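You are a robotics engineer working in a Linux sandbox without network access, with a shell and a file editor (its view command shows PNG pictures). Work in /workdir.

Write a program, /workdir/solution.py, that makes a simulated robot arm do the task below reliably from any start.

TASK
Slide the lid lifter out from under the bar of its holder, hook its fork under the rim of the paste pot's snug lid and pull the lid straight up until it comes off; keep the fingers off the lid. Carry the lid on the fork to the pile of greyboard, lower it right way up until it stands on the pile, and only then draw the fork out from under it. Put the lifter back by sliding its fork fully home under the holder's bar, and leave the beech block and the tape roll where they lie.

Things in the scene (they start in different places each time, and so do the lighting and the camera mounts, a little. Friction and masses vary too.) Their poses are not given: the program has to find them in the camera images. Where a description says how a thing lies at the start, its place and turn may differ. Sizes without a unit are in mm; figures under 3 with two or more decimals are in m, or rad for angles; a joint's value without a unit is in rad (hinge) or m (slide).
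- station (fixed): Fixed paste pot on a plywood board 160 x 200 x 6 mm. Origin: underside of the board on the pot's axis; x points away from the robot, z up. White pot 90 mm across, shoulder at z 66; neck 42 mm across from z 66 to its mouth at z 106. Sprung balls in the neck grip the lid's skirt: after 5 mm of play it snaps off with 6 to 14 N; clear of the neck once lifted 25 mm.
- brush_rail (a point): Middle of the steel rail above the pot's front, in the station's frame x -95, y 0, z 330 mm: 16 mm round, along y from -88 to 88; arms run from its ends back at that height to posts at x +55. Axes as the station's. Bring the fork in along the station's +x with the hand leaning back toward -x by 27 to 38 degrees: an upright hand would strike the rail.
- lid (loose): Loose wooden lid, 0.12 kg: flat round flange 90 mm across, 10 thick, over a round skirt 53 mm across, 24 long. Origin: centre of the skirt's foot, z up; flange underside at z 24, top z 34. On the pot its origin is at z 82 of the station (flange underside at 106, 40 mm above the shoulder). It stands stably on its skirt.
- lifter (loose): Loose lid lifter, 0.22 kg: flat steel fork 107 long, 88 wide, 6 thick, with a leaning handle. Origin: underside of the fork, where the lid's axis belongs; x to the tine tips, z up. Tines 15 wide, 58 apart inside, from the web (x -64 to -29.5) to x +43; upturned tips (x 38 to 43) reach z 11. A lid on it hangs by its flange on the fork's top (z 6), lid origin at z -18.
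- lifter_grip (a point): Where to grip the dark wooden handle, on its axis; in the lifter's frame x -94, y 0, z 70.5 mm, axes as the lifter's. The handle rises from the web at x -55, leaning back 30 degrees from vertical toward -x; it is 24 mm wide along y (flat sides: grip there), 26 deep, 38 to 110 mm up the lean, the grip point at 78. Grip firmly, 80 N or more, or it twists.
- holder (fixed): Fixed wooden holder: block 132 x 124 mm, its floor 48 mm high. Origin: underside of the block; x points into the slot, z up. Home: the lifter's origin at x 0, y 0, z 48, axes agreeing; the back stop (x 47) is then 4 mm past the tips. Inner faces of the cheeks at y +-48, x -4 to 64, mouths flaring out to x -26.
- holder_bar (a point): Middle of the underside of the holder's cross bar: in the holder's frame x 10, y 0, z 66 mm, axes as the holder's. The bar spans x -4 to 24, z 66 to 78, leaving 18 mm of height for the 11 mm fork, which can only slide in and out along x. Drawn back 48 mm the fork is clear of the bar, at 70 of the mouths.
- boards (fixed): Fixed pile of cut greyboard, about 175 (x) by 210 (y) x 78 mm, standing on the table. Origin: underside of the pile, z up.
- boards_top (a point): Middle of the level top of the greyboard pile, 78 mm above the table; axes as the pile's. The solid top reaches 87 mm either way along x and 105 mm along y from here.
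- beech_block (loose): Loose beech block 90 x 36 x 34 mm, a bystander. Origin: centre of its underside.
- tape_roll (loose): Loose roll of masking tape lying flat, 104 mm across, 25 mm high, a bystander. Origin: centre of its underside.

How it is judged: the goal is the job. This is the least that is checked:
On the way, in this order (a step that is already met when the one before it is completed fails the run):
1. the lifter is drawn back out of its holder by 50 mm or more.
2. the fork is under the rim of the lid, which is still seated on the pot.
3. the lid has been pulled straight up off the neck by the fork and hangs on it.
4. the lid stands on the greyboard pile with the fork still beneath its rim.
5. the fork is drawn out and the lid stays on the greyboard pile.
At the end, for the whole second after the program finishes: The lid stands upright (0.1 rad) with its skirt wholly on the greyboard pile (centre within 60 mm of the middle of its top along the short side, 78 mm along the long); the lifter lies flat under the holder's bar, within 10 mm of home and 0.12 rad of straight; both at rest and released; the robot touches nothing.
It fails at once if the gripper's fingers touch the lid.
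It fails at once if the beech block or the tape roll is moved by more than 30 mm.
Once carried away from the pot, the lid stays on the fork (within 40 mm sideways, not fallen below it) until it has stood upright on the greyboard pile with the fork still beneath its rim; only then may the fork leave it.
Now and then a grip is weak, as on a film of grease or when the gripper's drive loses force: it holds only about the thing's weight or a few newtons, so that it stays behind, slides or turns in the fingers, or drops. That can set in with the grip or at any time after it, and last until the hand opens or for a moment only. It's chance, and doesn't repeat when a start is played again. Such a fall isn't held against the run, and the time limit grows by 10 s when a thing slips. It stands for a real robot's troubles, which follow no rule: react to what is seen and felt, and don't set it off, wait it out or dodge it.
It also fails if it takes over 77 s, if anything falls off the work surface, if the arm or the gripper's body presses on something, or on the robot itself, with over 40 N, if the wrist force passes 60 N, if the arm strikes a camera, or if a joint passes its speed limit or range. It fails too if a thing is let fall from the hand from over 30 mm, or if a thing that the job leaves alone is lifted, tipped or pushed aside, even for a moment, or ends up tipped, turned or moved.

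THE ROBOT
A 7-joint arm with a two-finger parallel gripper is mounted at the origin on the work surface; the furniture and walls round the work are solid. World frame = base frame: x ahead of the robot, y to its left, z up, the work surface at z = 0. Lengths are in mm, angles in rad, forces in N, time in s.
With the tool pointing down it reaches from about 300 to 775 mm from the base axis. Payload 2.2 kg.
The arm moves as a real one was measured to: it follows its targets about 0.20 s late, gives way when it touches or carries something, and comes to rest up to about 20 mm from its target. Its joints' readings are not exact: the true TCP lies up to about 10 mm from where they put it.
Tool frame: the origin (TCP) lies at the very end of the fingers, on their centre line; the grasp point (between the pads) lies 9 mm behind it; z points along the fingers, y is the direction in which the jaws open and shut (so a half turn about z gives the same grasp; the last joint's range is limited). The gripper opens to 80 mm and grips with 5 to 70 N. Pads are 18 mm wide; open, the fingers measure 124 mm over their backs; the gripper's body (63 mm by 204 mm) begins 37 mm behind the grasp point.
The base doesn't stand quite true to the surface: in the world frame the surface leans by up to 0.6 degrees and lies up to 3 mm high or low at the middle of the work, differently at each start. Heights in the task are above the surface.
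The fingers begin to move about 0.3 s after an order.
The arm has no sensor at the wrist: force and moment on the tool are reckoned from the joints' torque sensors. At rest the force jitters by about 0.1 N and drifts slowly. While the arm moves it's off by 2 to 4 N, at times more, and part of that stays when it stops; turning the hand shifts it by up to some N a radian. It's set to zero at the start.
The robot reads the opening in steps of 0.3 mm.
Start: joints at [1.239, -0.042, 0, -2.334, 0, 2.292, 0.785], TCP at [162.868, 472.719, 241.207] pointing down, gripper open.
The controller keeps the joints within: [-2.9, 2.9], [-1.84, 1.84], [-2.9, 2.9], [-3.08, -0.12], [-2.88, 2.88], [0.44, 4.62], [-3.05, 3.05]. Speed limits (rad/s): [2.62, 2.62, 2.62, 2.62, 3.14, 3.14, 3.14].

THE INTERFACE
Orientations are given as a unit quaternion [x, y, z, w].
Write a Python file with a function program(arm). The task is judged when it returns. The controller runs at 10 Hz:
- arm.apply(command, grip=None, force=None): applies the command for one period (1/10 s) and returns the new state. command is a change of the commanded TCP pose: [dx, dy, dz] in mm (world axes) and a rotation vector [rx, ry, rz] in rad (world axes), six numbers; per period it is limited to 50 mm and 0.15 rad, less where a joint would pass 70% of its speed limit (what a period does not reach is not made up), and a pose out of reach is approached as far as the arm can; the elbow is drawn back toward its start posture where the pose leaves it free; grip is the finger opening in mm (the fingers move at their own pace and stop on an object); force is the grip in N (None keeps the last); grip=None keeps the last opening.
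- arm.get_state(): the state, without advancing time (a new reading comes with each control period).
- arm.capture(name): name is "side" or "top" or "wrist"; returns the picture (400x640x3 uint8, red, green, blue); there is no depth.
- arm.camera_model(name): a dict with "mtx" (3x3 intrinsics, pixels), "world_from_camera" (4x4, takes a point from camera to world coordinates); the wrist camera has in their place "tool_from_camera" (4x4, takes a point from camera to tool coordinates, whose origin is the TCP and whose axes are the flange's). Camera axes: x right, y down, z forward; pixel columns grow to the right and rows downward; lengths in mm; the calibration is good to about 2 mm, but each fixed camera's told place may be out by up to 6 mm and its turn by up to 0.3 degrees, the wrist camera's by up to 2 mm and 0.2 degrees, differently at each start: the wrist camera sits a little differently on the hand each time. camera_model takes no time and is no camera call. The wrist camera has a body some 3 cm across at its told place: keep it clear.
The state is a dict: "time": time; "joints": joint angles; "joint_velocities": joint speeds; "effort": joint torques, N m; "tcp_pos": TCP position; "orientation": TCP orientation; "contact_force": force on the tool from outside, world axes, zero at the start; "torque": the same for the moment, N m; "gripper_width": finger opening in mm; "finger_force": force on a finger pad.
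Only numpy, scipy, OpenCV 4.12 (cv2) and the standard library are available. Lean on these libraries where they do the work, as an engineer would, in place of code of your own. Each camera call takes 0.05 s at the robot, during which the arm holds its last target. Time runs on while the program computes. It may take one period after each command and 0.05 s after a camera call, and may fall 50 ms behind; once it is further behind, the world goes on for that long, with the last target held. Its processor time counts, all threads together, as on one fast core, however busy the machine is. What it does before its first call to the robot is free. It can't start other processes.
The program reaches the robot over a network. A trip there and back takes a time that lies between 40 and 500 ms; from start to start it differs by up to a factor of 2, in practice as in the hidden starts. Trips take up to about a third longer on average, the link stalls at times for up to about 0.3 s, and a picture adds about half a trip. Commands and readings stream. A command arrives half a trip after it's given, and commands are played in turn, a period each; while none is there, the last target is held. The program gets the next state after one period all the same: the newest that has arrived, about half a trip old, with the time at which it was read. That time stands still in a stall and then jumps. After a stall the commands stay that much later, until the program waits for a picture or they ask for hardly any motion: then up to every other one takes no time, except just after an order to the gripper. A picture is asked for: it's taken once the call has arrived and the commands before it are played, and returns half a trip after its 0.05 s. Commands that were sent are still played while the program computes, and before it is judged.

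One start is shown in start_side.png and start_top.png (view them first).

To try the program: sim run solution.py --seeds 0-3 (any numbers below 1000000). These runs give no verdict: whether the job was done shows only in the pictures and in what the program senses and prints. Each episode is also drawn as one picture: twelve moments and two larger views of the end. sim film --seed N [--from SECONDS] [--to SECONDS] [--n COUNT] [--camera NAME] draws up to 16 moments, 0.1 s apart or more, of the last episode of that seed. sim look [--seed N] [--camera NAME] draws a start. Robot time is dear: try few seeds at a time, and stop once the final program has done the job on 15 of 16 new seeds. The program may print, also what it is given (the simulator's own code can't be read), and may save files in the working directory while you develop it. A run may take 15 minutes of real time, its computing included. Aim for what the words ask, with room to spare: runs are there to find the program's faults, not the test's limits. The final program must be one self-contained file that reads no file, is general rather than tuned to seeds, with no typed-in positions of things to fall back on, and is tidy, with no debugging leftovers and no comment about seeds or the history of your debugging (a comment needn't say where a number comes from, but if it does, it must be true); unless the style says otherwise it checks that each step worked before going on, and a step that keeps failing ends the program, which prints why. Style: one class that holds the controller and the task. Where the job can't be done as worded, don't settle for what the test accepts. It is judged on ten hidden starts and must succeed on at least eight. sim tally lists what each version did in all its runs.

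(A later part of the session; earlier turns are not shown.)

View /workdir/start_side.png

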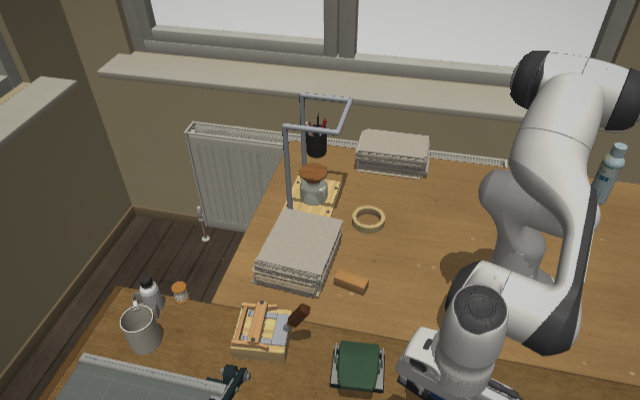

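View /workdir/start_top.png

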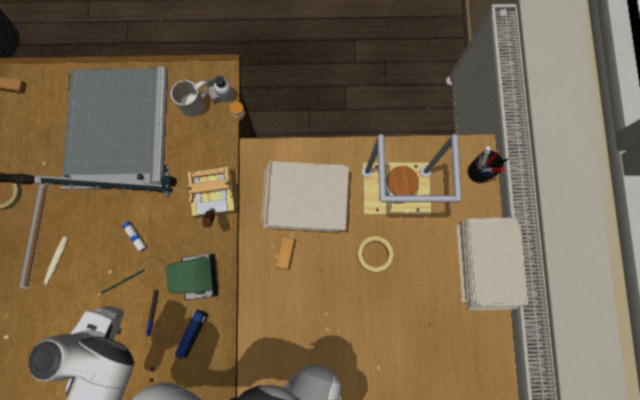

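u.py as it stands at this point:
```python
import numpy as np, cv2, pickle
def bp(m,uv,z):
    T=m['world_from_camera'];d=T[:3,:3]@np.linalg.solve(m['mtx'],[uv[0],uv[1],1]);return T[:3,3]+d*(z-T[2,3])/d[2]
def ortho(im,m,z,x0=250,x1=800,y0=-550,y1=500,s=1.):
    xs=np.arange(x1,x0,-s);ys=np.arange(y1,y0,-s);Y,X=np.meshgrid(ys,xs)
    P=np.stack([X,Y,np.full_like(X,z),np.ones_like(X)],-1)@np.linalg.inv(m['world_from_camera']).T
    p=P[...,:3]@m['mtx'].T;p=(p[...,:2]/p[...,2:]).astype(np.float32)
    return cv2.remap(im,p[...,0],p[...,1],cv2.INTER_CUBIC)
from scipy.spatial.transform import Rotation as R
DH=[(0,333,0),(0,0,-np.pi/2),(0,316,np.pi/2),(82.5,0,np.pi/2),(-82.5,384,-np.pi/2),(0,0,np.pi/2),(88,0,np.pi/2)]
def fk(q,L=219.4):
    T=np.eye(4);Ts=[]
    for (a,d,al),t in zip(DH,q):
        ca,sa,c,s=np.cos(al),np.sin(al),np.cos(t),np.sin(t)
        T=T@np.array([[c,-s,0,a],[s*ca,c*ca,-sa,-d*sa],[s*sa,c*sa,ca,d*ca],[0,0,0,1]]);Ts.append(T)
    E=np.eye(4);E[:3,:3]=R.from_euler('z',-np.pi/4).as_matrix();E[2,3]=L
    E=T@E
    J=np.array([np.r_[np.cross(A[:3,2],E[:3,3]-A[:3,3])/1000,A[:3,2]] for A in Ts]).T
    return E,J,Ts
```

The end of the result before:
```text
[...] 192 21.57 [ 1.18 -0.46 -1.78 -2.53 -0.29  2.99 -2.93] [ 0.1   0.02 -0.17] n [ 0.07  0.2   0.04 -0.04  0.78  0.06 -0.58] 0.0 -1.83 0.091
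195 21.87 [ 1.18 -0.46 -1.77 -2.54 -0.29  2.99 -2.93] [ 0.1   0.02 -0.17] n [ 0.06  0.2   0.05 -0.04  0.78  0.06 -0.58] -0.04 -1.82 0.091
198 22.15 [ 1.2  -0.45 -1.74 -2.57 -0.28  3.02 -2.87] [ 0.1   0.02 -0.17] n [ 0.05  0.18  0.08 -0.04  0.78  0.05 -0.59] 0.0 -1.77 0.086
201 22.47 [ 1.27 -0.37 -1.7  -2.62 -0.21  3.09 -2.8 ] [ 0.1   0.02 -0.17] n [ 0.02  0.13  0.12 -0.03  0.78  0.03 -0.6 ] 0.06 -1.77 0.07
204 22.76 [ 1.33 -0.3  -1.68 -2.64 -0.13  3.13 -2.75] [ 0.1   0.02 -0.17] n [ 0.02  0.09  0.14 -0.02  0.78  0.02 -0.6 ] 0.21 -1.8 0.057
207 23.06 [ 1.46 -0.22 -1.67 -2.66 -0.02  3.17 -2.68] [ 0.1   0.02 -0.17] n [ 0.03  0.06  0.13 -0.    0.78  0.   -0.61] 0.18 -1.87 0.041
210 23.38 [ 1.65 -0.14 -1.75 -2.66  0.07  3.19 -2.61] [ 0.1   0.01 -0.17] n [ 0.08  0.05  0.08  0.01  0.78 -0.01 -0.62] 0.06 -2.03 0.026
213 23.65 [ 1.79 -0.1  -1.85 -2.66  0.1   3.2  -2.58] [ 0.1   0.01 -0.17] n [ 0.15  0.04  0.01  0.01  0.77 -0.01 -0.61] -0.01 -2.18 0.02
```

```bash
cd /workdir; python3 -c "
from u import *
d=pickle.load(open('d/ex1.pkl','rb'))
S=d['shots']
z=lambda a,k:cv2.resize(a[...,::-1],None,fx=k,fy=k,interpolation=cv2.INTER_CUBIC)
cv2.imwrite('a.png',np.hstack([z(S[0][0][0:280,260:490],4),z(S[5][0][::-1,::-1][70:350,190:420],4)]))
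def feat(im):
    f=np.log(im.astype(np.float32)+8)
    return np.hstack([np.clip((f[...,2]-f[...,0])*200+220,0,255),np.clip((f[...,1]-f[...,0])*350+240,0,255)]).astype(np.uint8)
p=pickle.load(open('d/p0.pkl','rb'))
cv2.imwrite('b.png',np.vstack([feat(S[0][0]),feat(S[3][0]),feat(p['top'])]))
"
```

View /workdir/a.png

View /workdir/b.png

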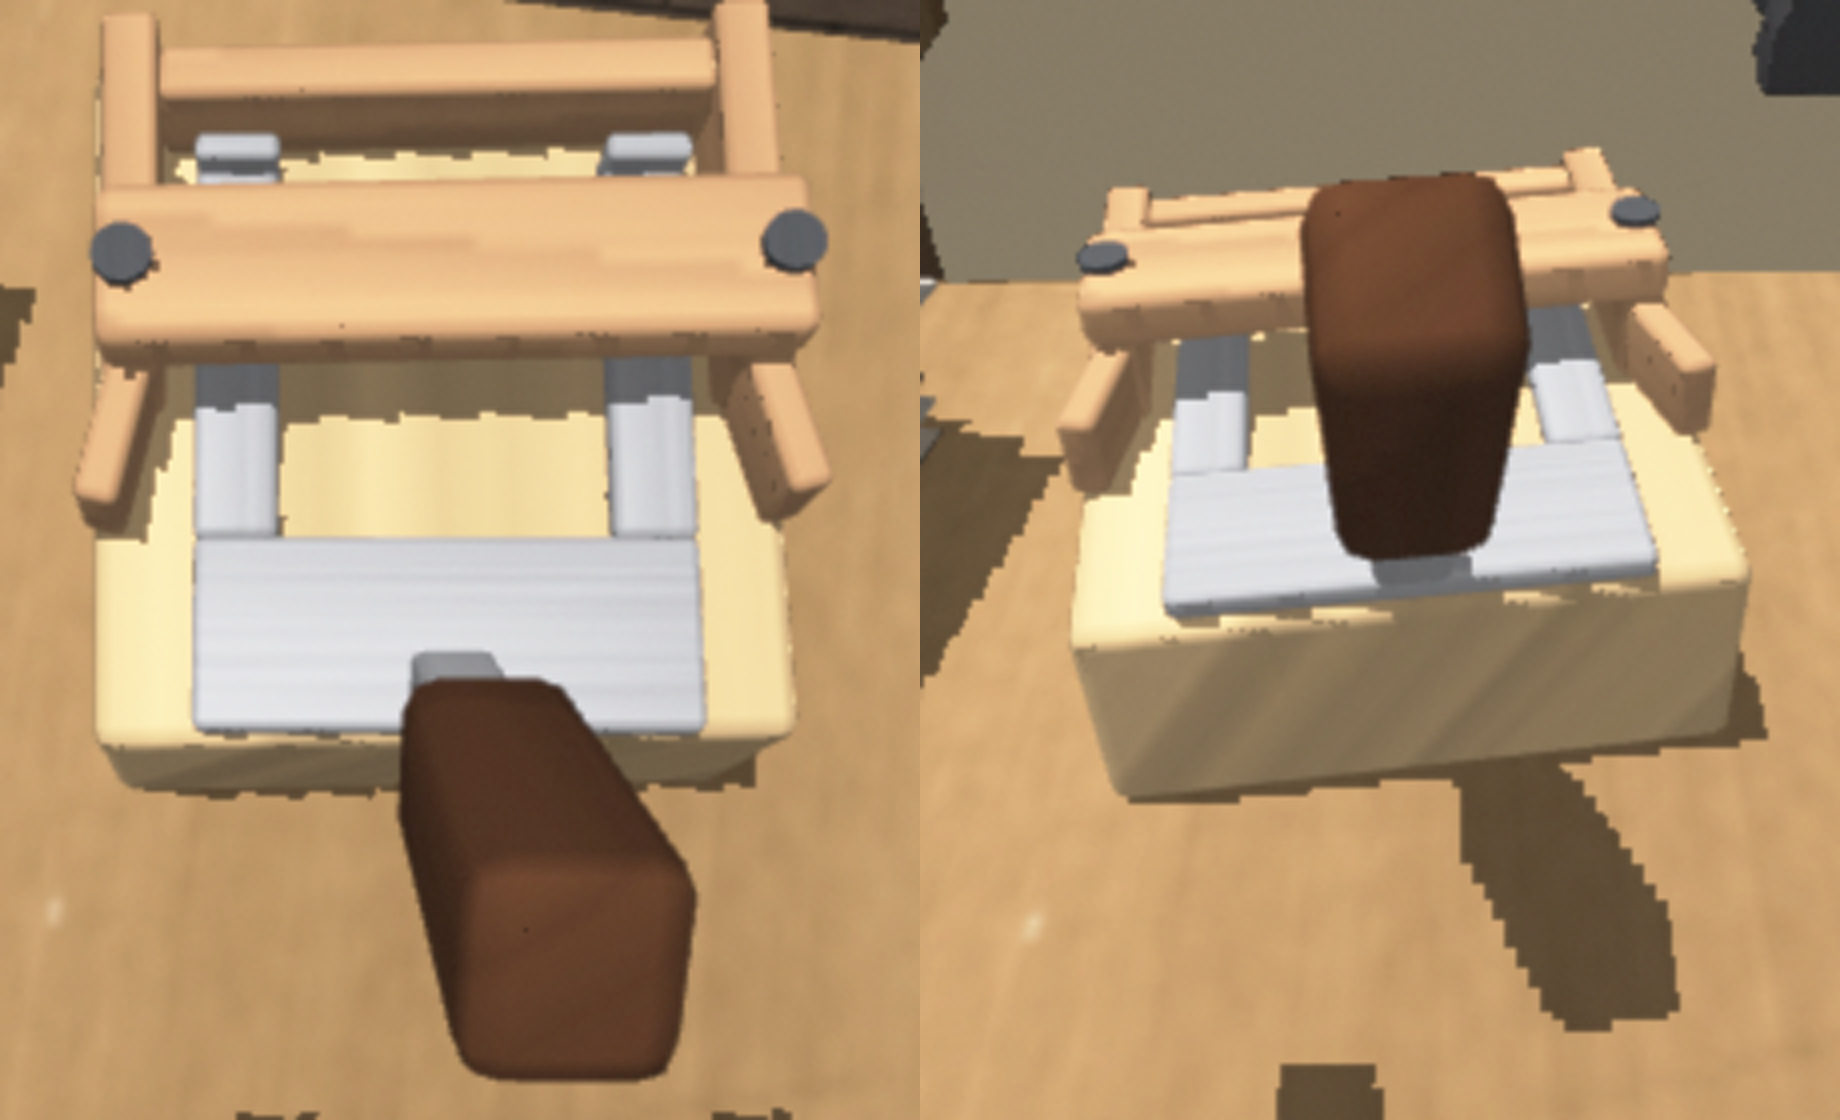

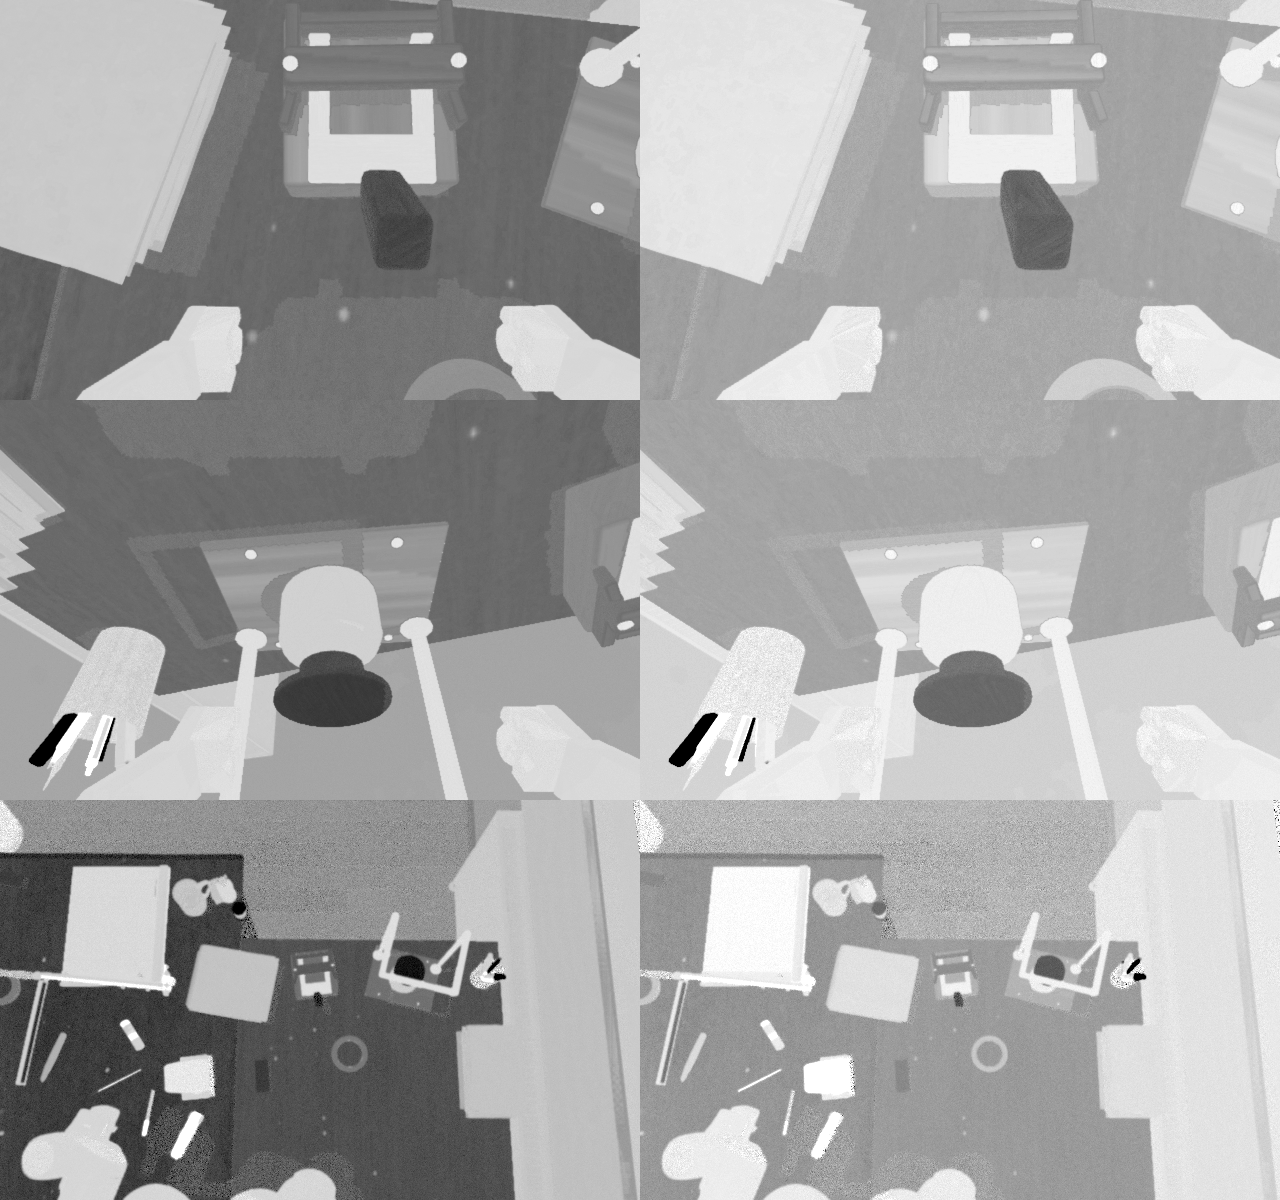

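```bash
cd /workdir; cat > vis.py <<'E'
import itertools
from collections import namedtuple

import cv2
import numpy as np
from scipy.optimize import least_squares
from scipy.spatial.transform import Rotation

inv = np.linalg.inv


def pose(x=0.0, y=0.0, z=0.0, rx=0.0, ry=0.0, rz=0.0):
    """4x4 pose from a position and a rotation vector."""
    matrix = np.eye(4)
    matrix[:3, :3] = Rotation.from_rotvec([rx, ry, rz]).as_matrix()
    matrix[:3, 3] = x, y, z
    return matrix


def transform(matrix, points):
    return points @ matrix[:3, :3].T + matrix[:3, 3]


def box(xs, ys, zs, rounding=0.0):
    """Corner points of a box, its edges rounded off."""
    signs = np.array(list(itertools.product((-1, 1), repeat=3)))
    limits = np.array([xs, ys, zs], float)
    corners = limits.mean(1) + signs * (np.ptp(limits, axis=1) / 2 - rounding)
    if not rounding:
        return corners
    bulges = np.array(list(itertools.product((0, 1), repeat=3))[1:], float)
    bulges *= rounding / np.linalg.norm(bulges, axis=1, keepdims=True)
    return (corners[:, None] + signs[:, None] * bulges).reshape(-1, 3)


def drum(rings, x=0.0, y=0.0):
    """Points of an upright solid of revolution, given as (radius, height) rings."""
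    turn = np.linspace(0, 2 * np.pi, 48, endpoint=False)
    return np.vstack([np.c_[x + r * np.cos(turn), y + r * np.sin(turn), np.full(48, z)] for r, z in rings])

GREYER, REDDER, UNUSED = 1, -1, 0
HANDLE_AXIS = pose(-55, 0, 3, ry=-np.radians(30))
LIFTER = [(GREYER, [box((-64, -29.5), (-44, 44), (0, 6), 1)]
           + [box((-32, 43), (y - 7.5, y + 7.5), (0, 6), 1) for y in (-36.5, 36.5)]
           + [box((38, 43), (y - 7.5, y + 7.5), (0, 11), 1) for y in (-36.5, 36.5)]
           + [transform(HANDLE_AXIS, box((-4, 4), (-7, 7), (0, 40)))]),
          (REDDER, [transform(HANDLE_AXIS, box((-13, 13), (-12, 12), (38, 110), 4))])]
LID = [(REDDER, [drum([(26.5, 0), (26.5, 24)]), drum([(44, 24), (45, 25), (45, 33), (44, 34)])])]
HOLDER = [(GREYER, [box((-68, 64), (-62, 62), (0, 48), 2)])]
HOLDER_TOP = [(UNUSED, [box((-26, 64), (y - 7, y + 7), (48, 66)) for y in (-55, 55)]
                 + [box((47, 64), (-48, 48), (48, 66))]),
          (UNUSED, [box((-4, 24), (-56, 56), (66, 78))]),
          (GREYER, [drum([(4.5, 78), (4.5, 79)], 10, y) for y in (-52, 52)])]
STATION = [(GREYER, [box((-80, 80), (-100, 100), (0, 6))]),
           (GREYER, [drum([(43, 6), (45, 9), (45, 58), (38, 66)])])]
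RAIL = [(GREYER, [box((-103, -87), (-96, 96), (322, 338), 7)]
         + [box((-103, 63), (y - 8, y + 8), (322, 338), 7) for y in (-88, 88)]
         + [box((47, 63), (y - 8, y + 8), (6, 338), 7) for y in (-88, 88)])]
PILE = [(GREYER, [box((-88, 88), (-106, 106), (0, 78))])]

View = namedtuple("View", "grey mtx from_world")

def moved(model, matrix):
    return [(sign, [transform(matrix, solid) for solid in solids]) for sign, solids in model]

def greyness(picture):
    r, g, b = cv2.split(np.log(cv2.GaussianBlur(picture.astype(np.float32), (0, 0), 0.7) + 3))
    return g + 0.5 * b - 1.5 * r

def project(view, points):
    rays = transform(view.from_world, points) @ view.mtx.T
    return rays[..., :2] / np.maximum(rays[..., 2:], 1.0)

def sample(image, pixels):
    return cv2.remap(image, pixels.astype(np.float32), None, cv2.INTER_LINEAR, borderMode=cv2.BORDER_REPLICATE)

def outline(view, model, where, cover=(), spacing=5.0):
    labels = np.zeros(view.grey.shape, np.uint8)
    points, normals, owners = [], [], []
    for label, (sign, solids) in enumerate(moved(model, where) + [(UNUSED, s) for _, s in cover], 1):
        for solid in solids:
            pixels = project(view, solid)
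            hull = cv2.convexHull(pixels.astype(np.float32), returnPoints=False)[:, 0]
            cv2.fillConvexPoly(labels, np.round(pixels[hull]).astype(np.int32), label)
            if sign == UNUSED:
                continue
            hull = np.r_[hull, hull[0]]
            sides = np.diff(pixels[hull], axis=0)
            lengths = np.linalg.norm(sides, axis=1)
            arc = np.r_[0, np.cumsum(lengths)]
            at = np.arange(spacing / 2, arc[-1], spacing)
            side = np.searchsorted(arc, at) - 1
            points.append(np.array([np.interp(at, arc, column) for column in solid[hull].T]).T)
            normals.append(sides[side][:, ::-1] * [1, -1] / lengths[side, None])
            owners.append(np.tile([label, sign], (len(at), 1)))
    points, normals, (label, sign) = np.vstack(points), np.vstack(normals), np.vstack(owners).T
    pixels = project(view, points)
    keep = np.all((pixels > 5) & (pixels < np.array(labels.shape[::-1]) - 6), axis=1)
    for step, allowed in ((-1.5, np.equal), (2, np.less), (4, np.less)):
        u, v = np.round(pixels[keep] + step * normals[keep]).astype(int).T
        keep[keep] = allowed(labels[v, u], label[keep])
    return transform(inv(where), points[keep]), (normals * sign[:, None])[keep]

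def search(view, model, where, steps, gap, cover=(), count=120):
    points, normals = outline(view, model, where, cover, 3.0)
    pick = np.linspace(0, len(points) - 1, count).astype(int)
    points, normals = points[pick], normals[pick]
    shifts = np.array(list(itertools.product(*steps[:3])), float)
    best = -np.inf, where
    for turn in itertools.product(*steps[3:]):
        turned = transform(where @ pose(0, 0, 0, *turn), points)
        pixels = project(view, turned + (shifts @ where[:3, :3].T)[:, None])
        contrast = sample(view.grey, pixels - gap * normals) - sample(view.grey, pixels + gap * normals)
        scores = np.clip(contrast / 0.15, -1, 1).mean(1)
        if scores.max() > best[0]:
            best = scores.max(), where @ pose(*shifts[scores.argmax()], *turn)
    return best[1], best[0]

def refine(view, model, start, doubt, cover=(), reaches=(7, 4, 3)):
    twist = np.zeros(6)
    for reach in reaches:
        where = start @ pose(*twist)
        points, normals = outline(view, model, where, cover)
        if len(points) < 12:
            return where, 0.0
        offsets = np.arange(-reach - 1, reach + 1.1, 0.25)
        pixels = project(view, transform(where, points))
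        profiles = sample(view.grey, pixels[:, None] + offsets[:, None] * normals[:, None])
        drops = profiles[:, :-8] - profiles[:, 8:]
        found = drops.max(1) > 0.035
        edges = pixels + offsets[4:-4][drops.argmax(1), None] * normals

        def misses(twist):
            return np.sum((project(view, transform(start @ pose(*twist), points)) - edges) * normals, axis=1)

        twist = least_squares(lambda t: np.r_[np.arcsinh(2 * misses(t)[found]) / 2, t / doubt], twist, x_scale=doubt, method='lm', ftol=1e-4).x
    refine.dbg=(pixels,edges,found,misses(twist))
    return start @ pose(*twist), np.mean(found & (np.abs(misses(twist)) < 1.2))
E
cat > t1.py <<'E'
from vis import *
import pickle,time,sys
np.set_printoptions(precision=3,suppress=True,linewidth=200)
def vec(T): return np.r_[T[:3,3],Rotation.from_matrix(T[:3,:3]).as_rotvec()]
def draw(im,view,model,T,cover=(),k=1,col=(0,255,0)):
    p,n=outline(view,model,T,cover,3.)
    for u in project(view,transform(T,p)): cv2.circle(im,tuple(np.round((u+.5)*k-.5).astype(int)),1 if k>1 else 0,col,-1)
def tool(s):
    T=np.eye(4);T[:3,:3]=Rotation.from_quat(s['orientation']).as_matrix();T[:3,3]=s['tcp_pos'];return T
if __name__=='__main__':
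  p=pickle.load(open('d/p0.pkl','rb'));m=p['top_m']
  M={'holder':HOLDER+moved(LIFTER,pose(z=48))[:1]+HOLDER_TOP[:2]+moved(LIFTER,pose(z=48))[1:],'station':STATION[:1]+[(0,STATION[1][1])]+moved(LID,pose(z=82))+RAIL,'pile':PILE}
  out=[]
  for i in range(8,20):
    im=cv2.imread(f'pics/look_{i}.png');v=View(greyness(im[...,::-1]),m['mtx'],inv(m['world_from_camera']))
    for n,mod in M.items():
        t=time.process_time()
        T,s=search(v,mod,pose(600),[np.arange(-150,151,7),np.arange(-400,401,7),[0],[0],[0],np.arange(-.36,.37,.12)],2.5,count=80)
        r=np.arange(-10,11,2)
        T,s2=search(v,mod,T,[r,r,[0],[0],[0],np.arange(-.12,.13,.03)],2)
        T,q=refine(v,mod,T,np.array([10,10,.1,1e-4,1e-4,.1]),reaches=(3,2))
        print(i,n,vec(T)[[0,1,5]],round(s,2),round(s2,2),round(q,2),round(time.process_time()-t,2));draw(im,v,mod,T)
    out.append(im[90:340,130:560])
  cv2.imwrite('m.png',cv2.resize(np.vstack([np.hstack(out[i:i+3]) for i in range(0,12,3)]),None,fx=1.4,fy=1.4))
  d=pickle.load(open('d/ex1.pkl','rb'));m=d['m'];out=[]
  for i in (0,5,3):
    im,s,_=d['shots'][i];v=View(greyness(im),m['mtx'],inv(tool(s)@m['tool_from_camera']))
    im=cv2.resize(im[...,::-1],None,fx=3,fy=3,interpolation=cv2.INTER_CUBIC)
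    r=np.arange(-24,25,2.);t=time.process_time()
    if i!=3:
        T,sc=search(v,M['holder'],pose(647,-29,rz=.125),[r,r,[-8,0,8],[0],[0],[0]],3)
        cov=moved(HOLDER_TOP,T)
        L,q=refine(v,LIFTER,T@pose(z=48),np.array([10,10,10,.01,.01,.1]),cov[1:2] if i==0 else ())
        H,q2=refine(v,HOLDER+HOLDER_TOP,T,np.array([10,10,10,.01,.01,.1]),moved(LIFTER,L))
        print(sc,vec(L),q,vec(H),q2,vec(inv(H)@L),time.process_time()-t)
        draw(im,v,LIFTER,L,k=3);draw(im,v,HOLDER+HOLDER_TOP,L@pose(z=-48),k=3,col=(255,0,0));draw(im,v,[(1,HOLDER_TOP[1][1])],L@pose(z=-48),k=3,col=(0,0,255))
    else:
        mod=STATION+moved(LID,pose(z=82))
        T,sc=search(v,mod,pose(632,-288,rz=-.22),[r,r,[-8,0,8],[0],[0],[0]],3)
        T,q=refine(v,mod,T,np.array([10,10,10,.01,.01,.1]));print(sc,vec(T),q);draw(im,v,mod+RAIL,T,k=3)
    out.append(im[0:1000,700:1500] if i!=3 else im[200:1200,550:1400])
  cv2.imwrite('a.png',np.hstack(out))
E
OMP_NUM_THREADS=1 OPENBLAS_NUM_THREADS=1 python3 t1.py
```

View /workdir/m.png

View /workdir/a.png

```text
8 holder [ 680.673 -244.244   -0.039] 0.99 0.99 0.65 0.48
8 station [649.604 -14.656   0.246] 0.87 0.9 0.68 0.26
8 pile [608.063 280.713   0.047] 0.81 0.95 0.45 0.26
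9 holder [670.197 -12.825  -0.233] 0.98 0.98 0.74 0.28
9 station [628.049 261.266  -0.161] 0.6 0.77 0.48 0.27
9 pile [ 647.97  -320.978   -0.086] 0.81 0.86 0.58 0.26
10 holder [ 652.48  -274.699   -0.222] 0.8 0.87 0.67 0.27
10 station [591.433 -63.648   0.054] 0.83 0.88 0.76 0.26
10 pile [625.938 173.25    0.016] 0.85 0.89 0.53 0.26
11 holder [620.602 -44.035  -0.118] 0.96 0.96 0.71 0.27
11 station [647.326 213.752  -0.141] 0.86 0.95 0.8 0.27
11 pile [ 636.732 -322.288    0.063] 0.82 0.88 0.7 0.27
12 holder [593.309 286.905  -0.237] 0.93 0.98 0.54 0.25
12 station [ 661.159 -278.919   -0.076] 0.67 0.86 0.65 0.25
12 pile [646.08  -32.11   -0.047] 0.91 0.93 0.6 0.25
13 holder [642.802 219.815  -0.104] 0.94 0.96 0.77 0.26
13 station [ 601.813 -320.667   -0.084] 0.82 0.91 0.68 0.26
13 pile [629.618 -47.916   0.097] 0.89 0.86 0.64 0.27
14 holder [609.948  18.303   0.208] 0.98 1.0 0.74 0.29
14 station [ 647.974 -253.461   -0.113] 0.77 0.84 0.55 0.28
14 pile [658.817 297.257  -0.052] 0.74 0.86 0.51 0.27
15 holder [ 632.966 -239.187    0.021] 1.0 1.0 0.57 0.26
15 station [592.304 258.732   0.249] 0.75 0.81 0.75 0.27
15 pile [642.555  -7.71    0.032] 0.93 0.91 0.47 0.27
16 holder [593.893 -56.198   0.167] 1.0 1.0 0.68 0.26
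16 station [ 624.289 -269.582    0.055] 0.8 0.98 0.73 0.25
16 pile [637.802 168.493  -0.207] 0.88 1.0 0.55 0.27
17 holder [602.844 -57.46    0.214] 0.95 0.97 0.67 0.28
17 station [ 586.976 -289.495   -0.15 ] 0.78 0.87 0.48 0.28
17 pile [645.448 208.131  -0.025] 0.88 0.97 0.56 0.28
18 holder [ 595.89  -231.794   -0.209] 0.93 0.98 0.77 0.28
18 station [620.898 219.942  -0.237] 0.82 0.9 0.74 0.28
18 pile [612.295 -40.1    -0.008] 0.79 0.8 0.55 0.29
19 holder [662.855 -85.729  -0.257] 0.97 0.99 0.68 0.28
19 station [ 624.444 -294.269   -0.192] 0.8 0.93 0.62 0.29
19 pile [626.183 241.495  -0.009] 0.89 0.99 0.47 0.28
0.8667231 [648.072 -30.587  54.117  -0.     -0.018   0.127] 0.7658227848101266 [651.065 -29.174   6.23   -0.008  -0.007   0.147] 0.703125 [-2.853 -1.388 47.896  0.007 -0.011 -0.02 ] 0.14423409599999992
0.9358521 [652.468 -27.538  53.097  -0.001  -0.007   0.127] 0.7638888888888888 [653.761 -26.664   6.424  -0.004  -0.001   0.144] 0.8873239436619719 [-1.383 -0.852 46.671  0.002 -0.007 -0.017] 0.07006119699999935
0.85553867 [ 650.625 -300.455    1.611   -0.01    -0.007   -0.241] 0.631578947368421
```

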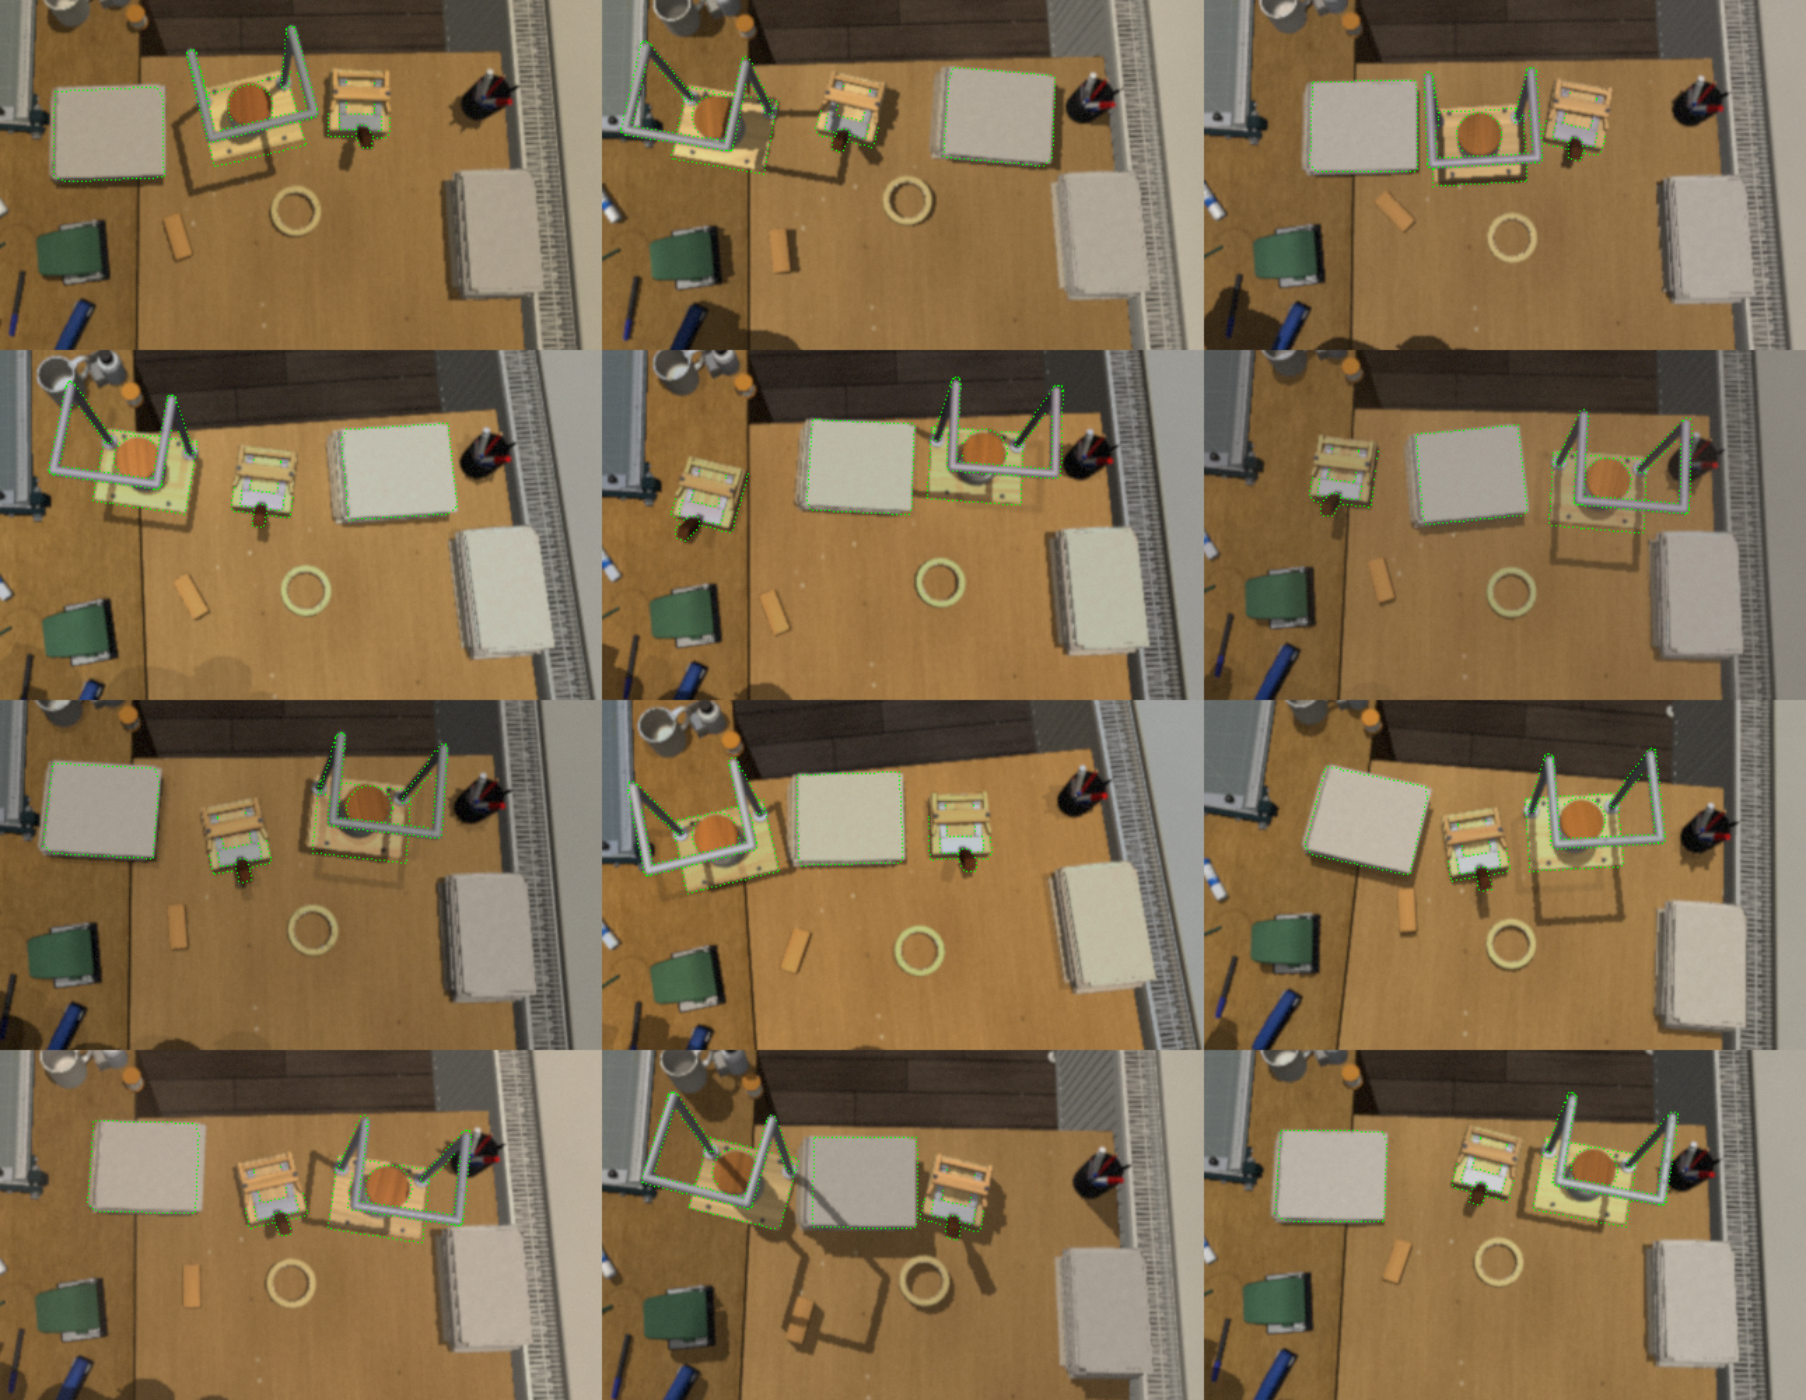

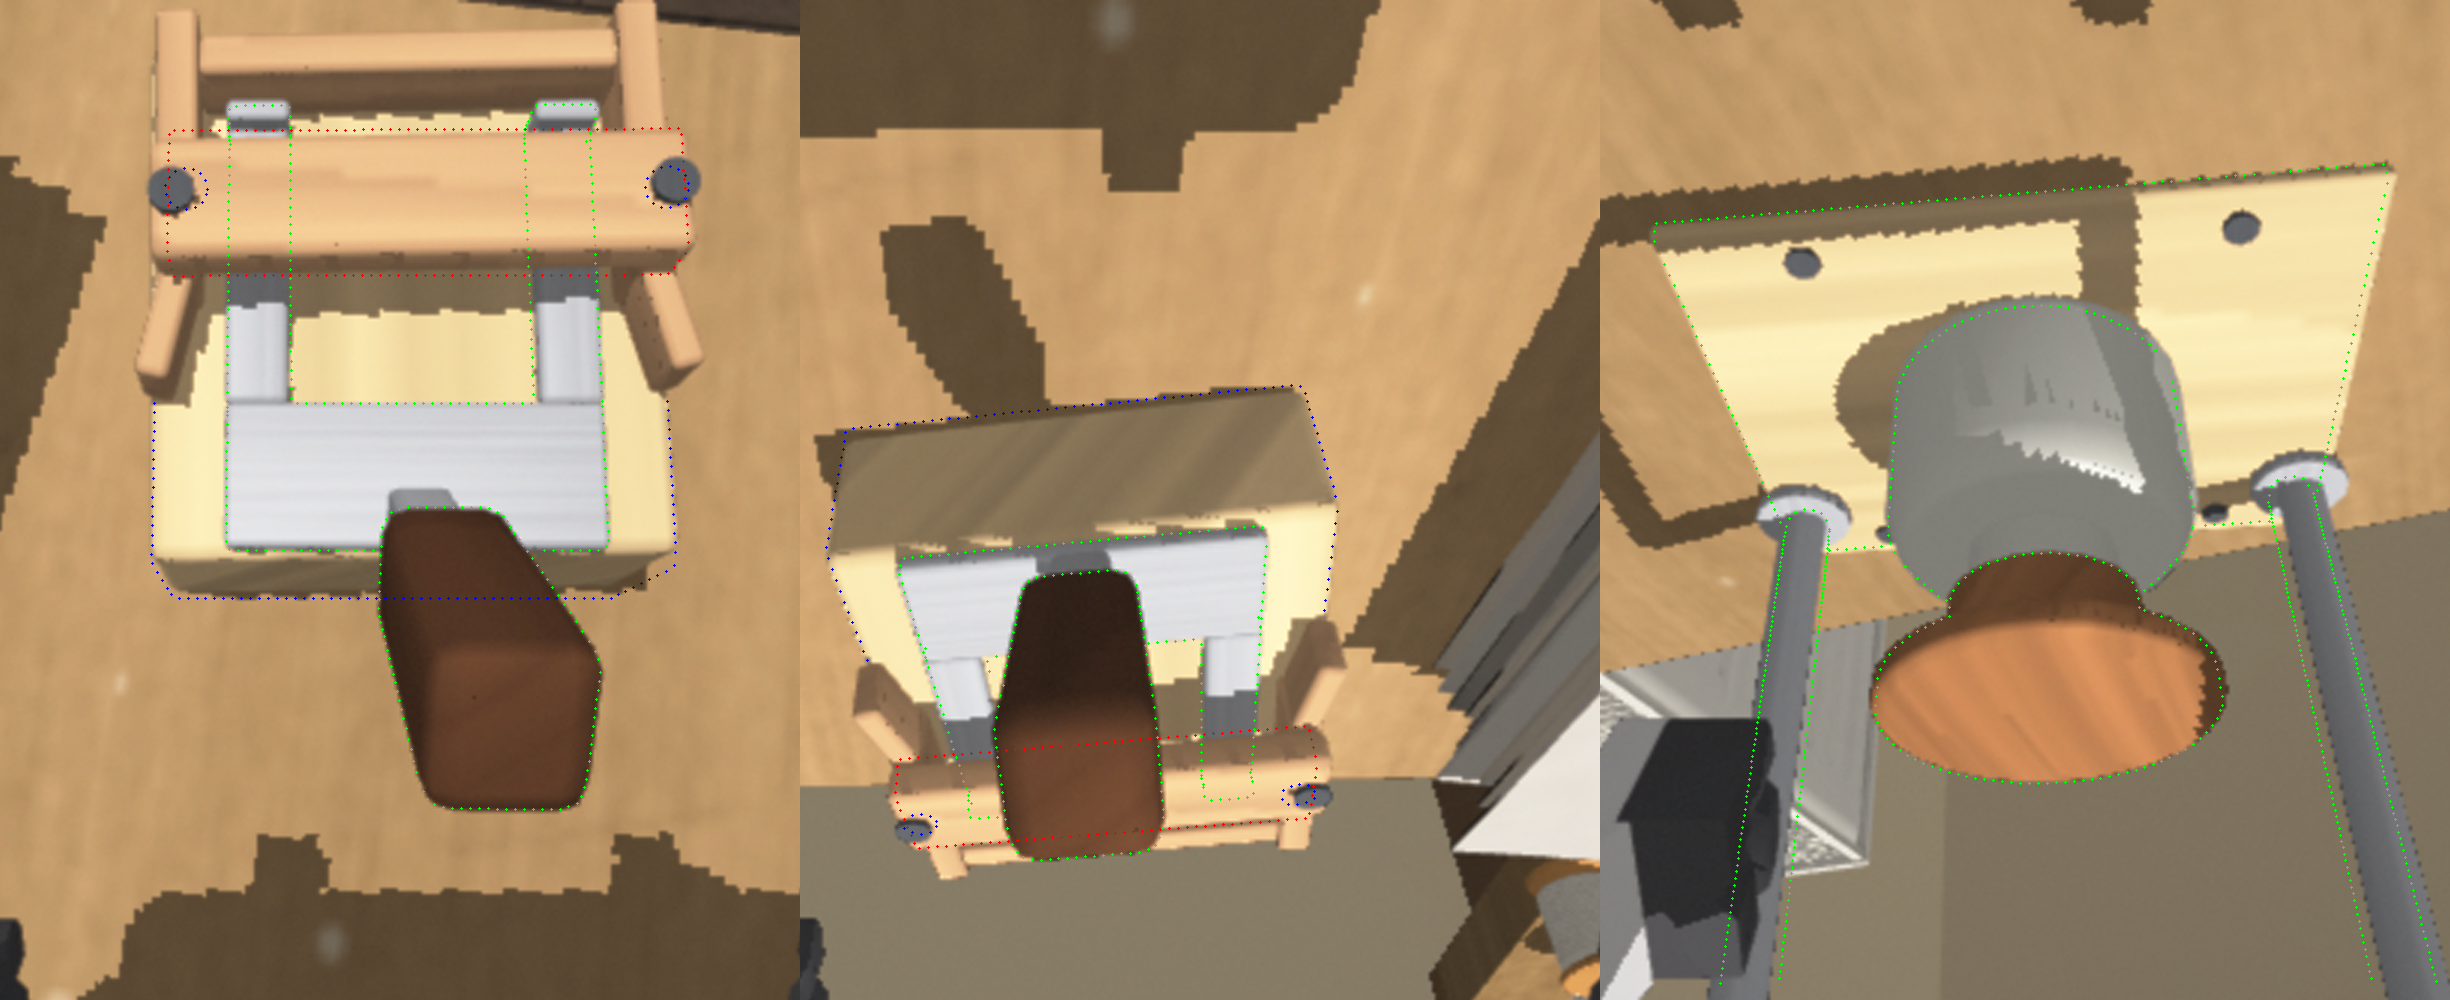

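```bash
cd /workdir; cat > t2.py <<'E'
from t1 import *
d=pickle.load(open('d/ex1.pkl','rb'));m=d['m']
for i,z in ((3,7),(4,7),(2,7)):
    im,s,_=d['shots'][i];v=View(greyness(im),m['mtx'],inv(tool(s)@m['tool_from_camera']))
    mod=STATION[:1]+[(0,STATION[1][1])]+moved(LID,pose(z=82));r=np.arange(-24,25,2.)
    T,sc=search(v,mod,pose(645,-295,rz=-.24),[r,r,[-8,0,8],[0],[0],[0]],3)
    T,q=refine(v,mod,T,np.array([10,10,10,.01,.01,.1]))
    n,lab,st,c=cv2.connectedComponentsWithStats((v.grey>-.05).astype(np.uint8))
    C=inv(v.from_world@T)
    for k in range(n):
        if 15<st[k,4]<300:
            dd=C[:3,:3]@inv(v.mtx)@[*c[k],1];p=C[:3,3]+dd*(z-C[2,3])/dd[2]
            if abs(p[:2]).max()<110: print(i,p,st[k,2]*(v.from_world@T@[*p,1])[2]/v.mtx[0,0])
E
python3 t2.py
```

```text
3 [-67.36   62.199   7.   ] 8.307858618394029
3 [-67.275 -61.063   7.   ] 8.48346388776764
3 [70.461 62.674  7.   ] 6.762053673674877
4 [-67.203 -60.873   7.   ] 8.794930960408726
4 [-67.444  62.062   7.   ] 8.181024038993247
4 [ 68.563 -59.874   7.   ] 8.513742139009818
2 [-67.637  60.759   7.   ] 7.861475800531768
2 [-67.177 -61.571   7.   ] 8.04386591663971
```

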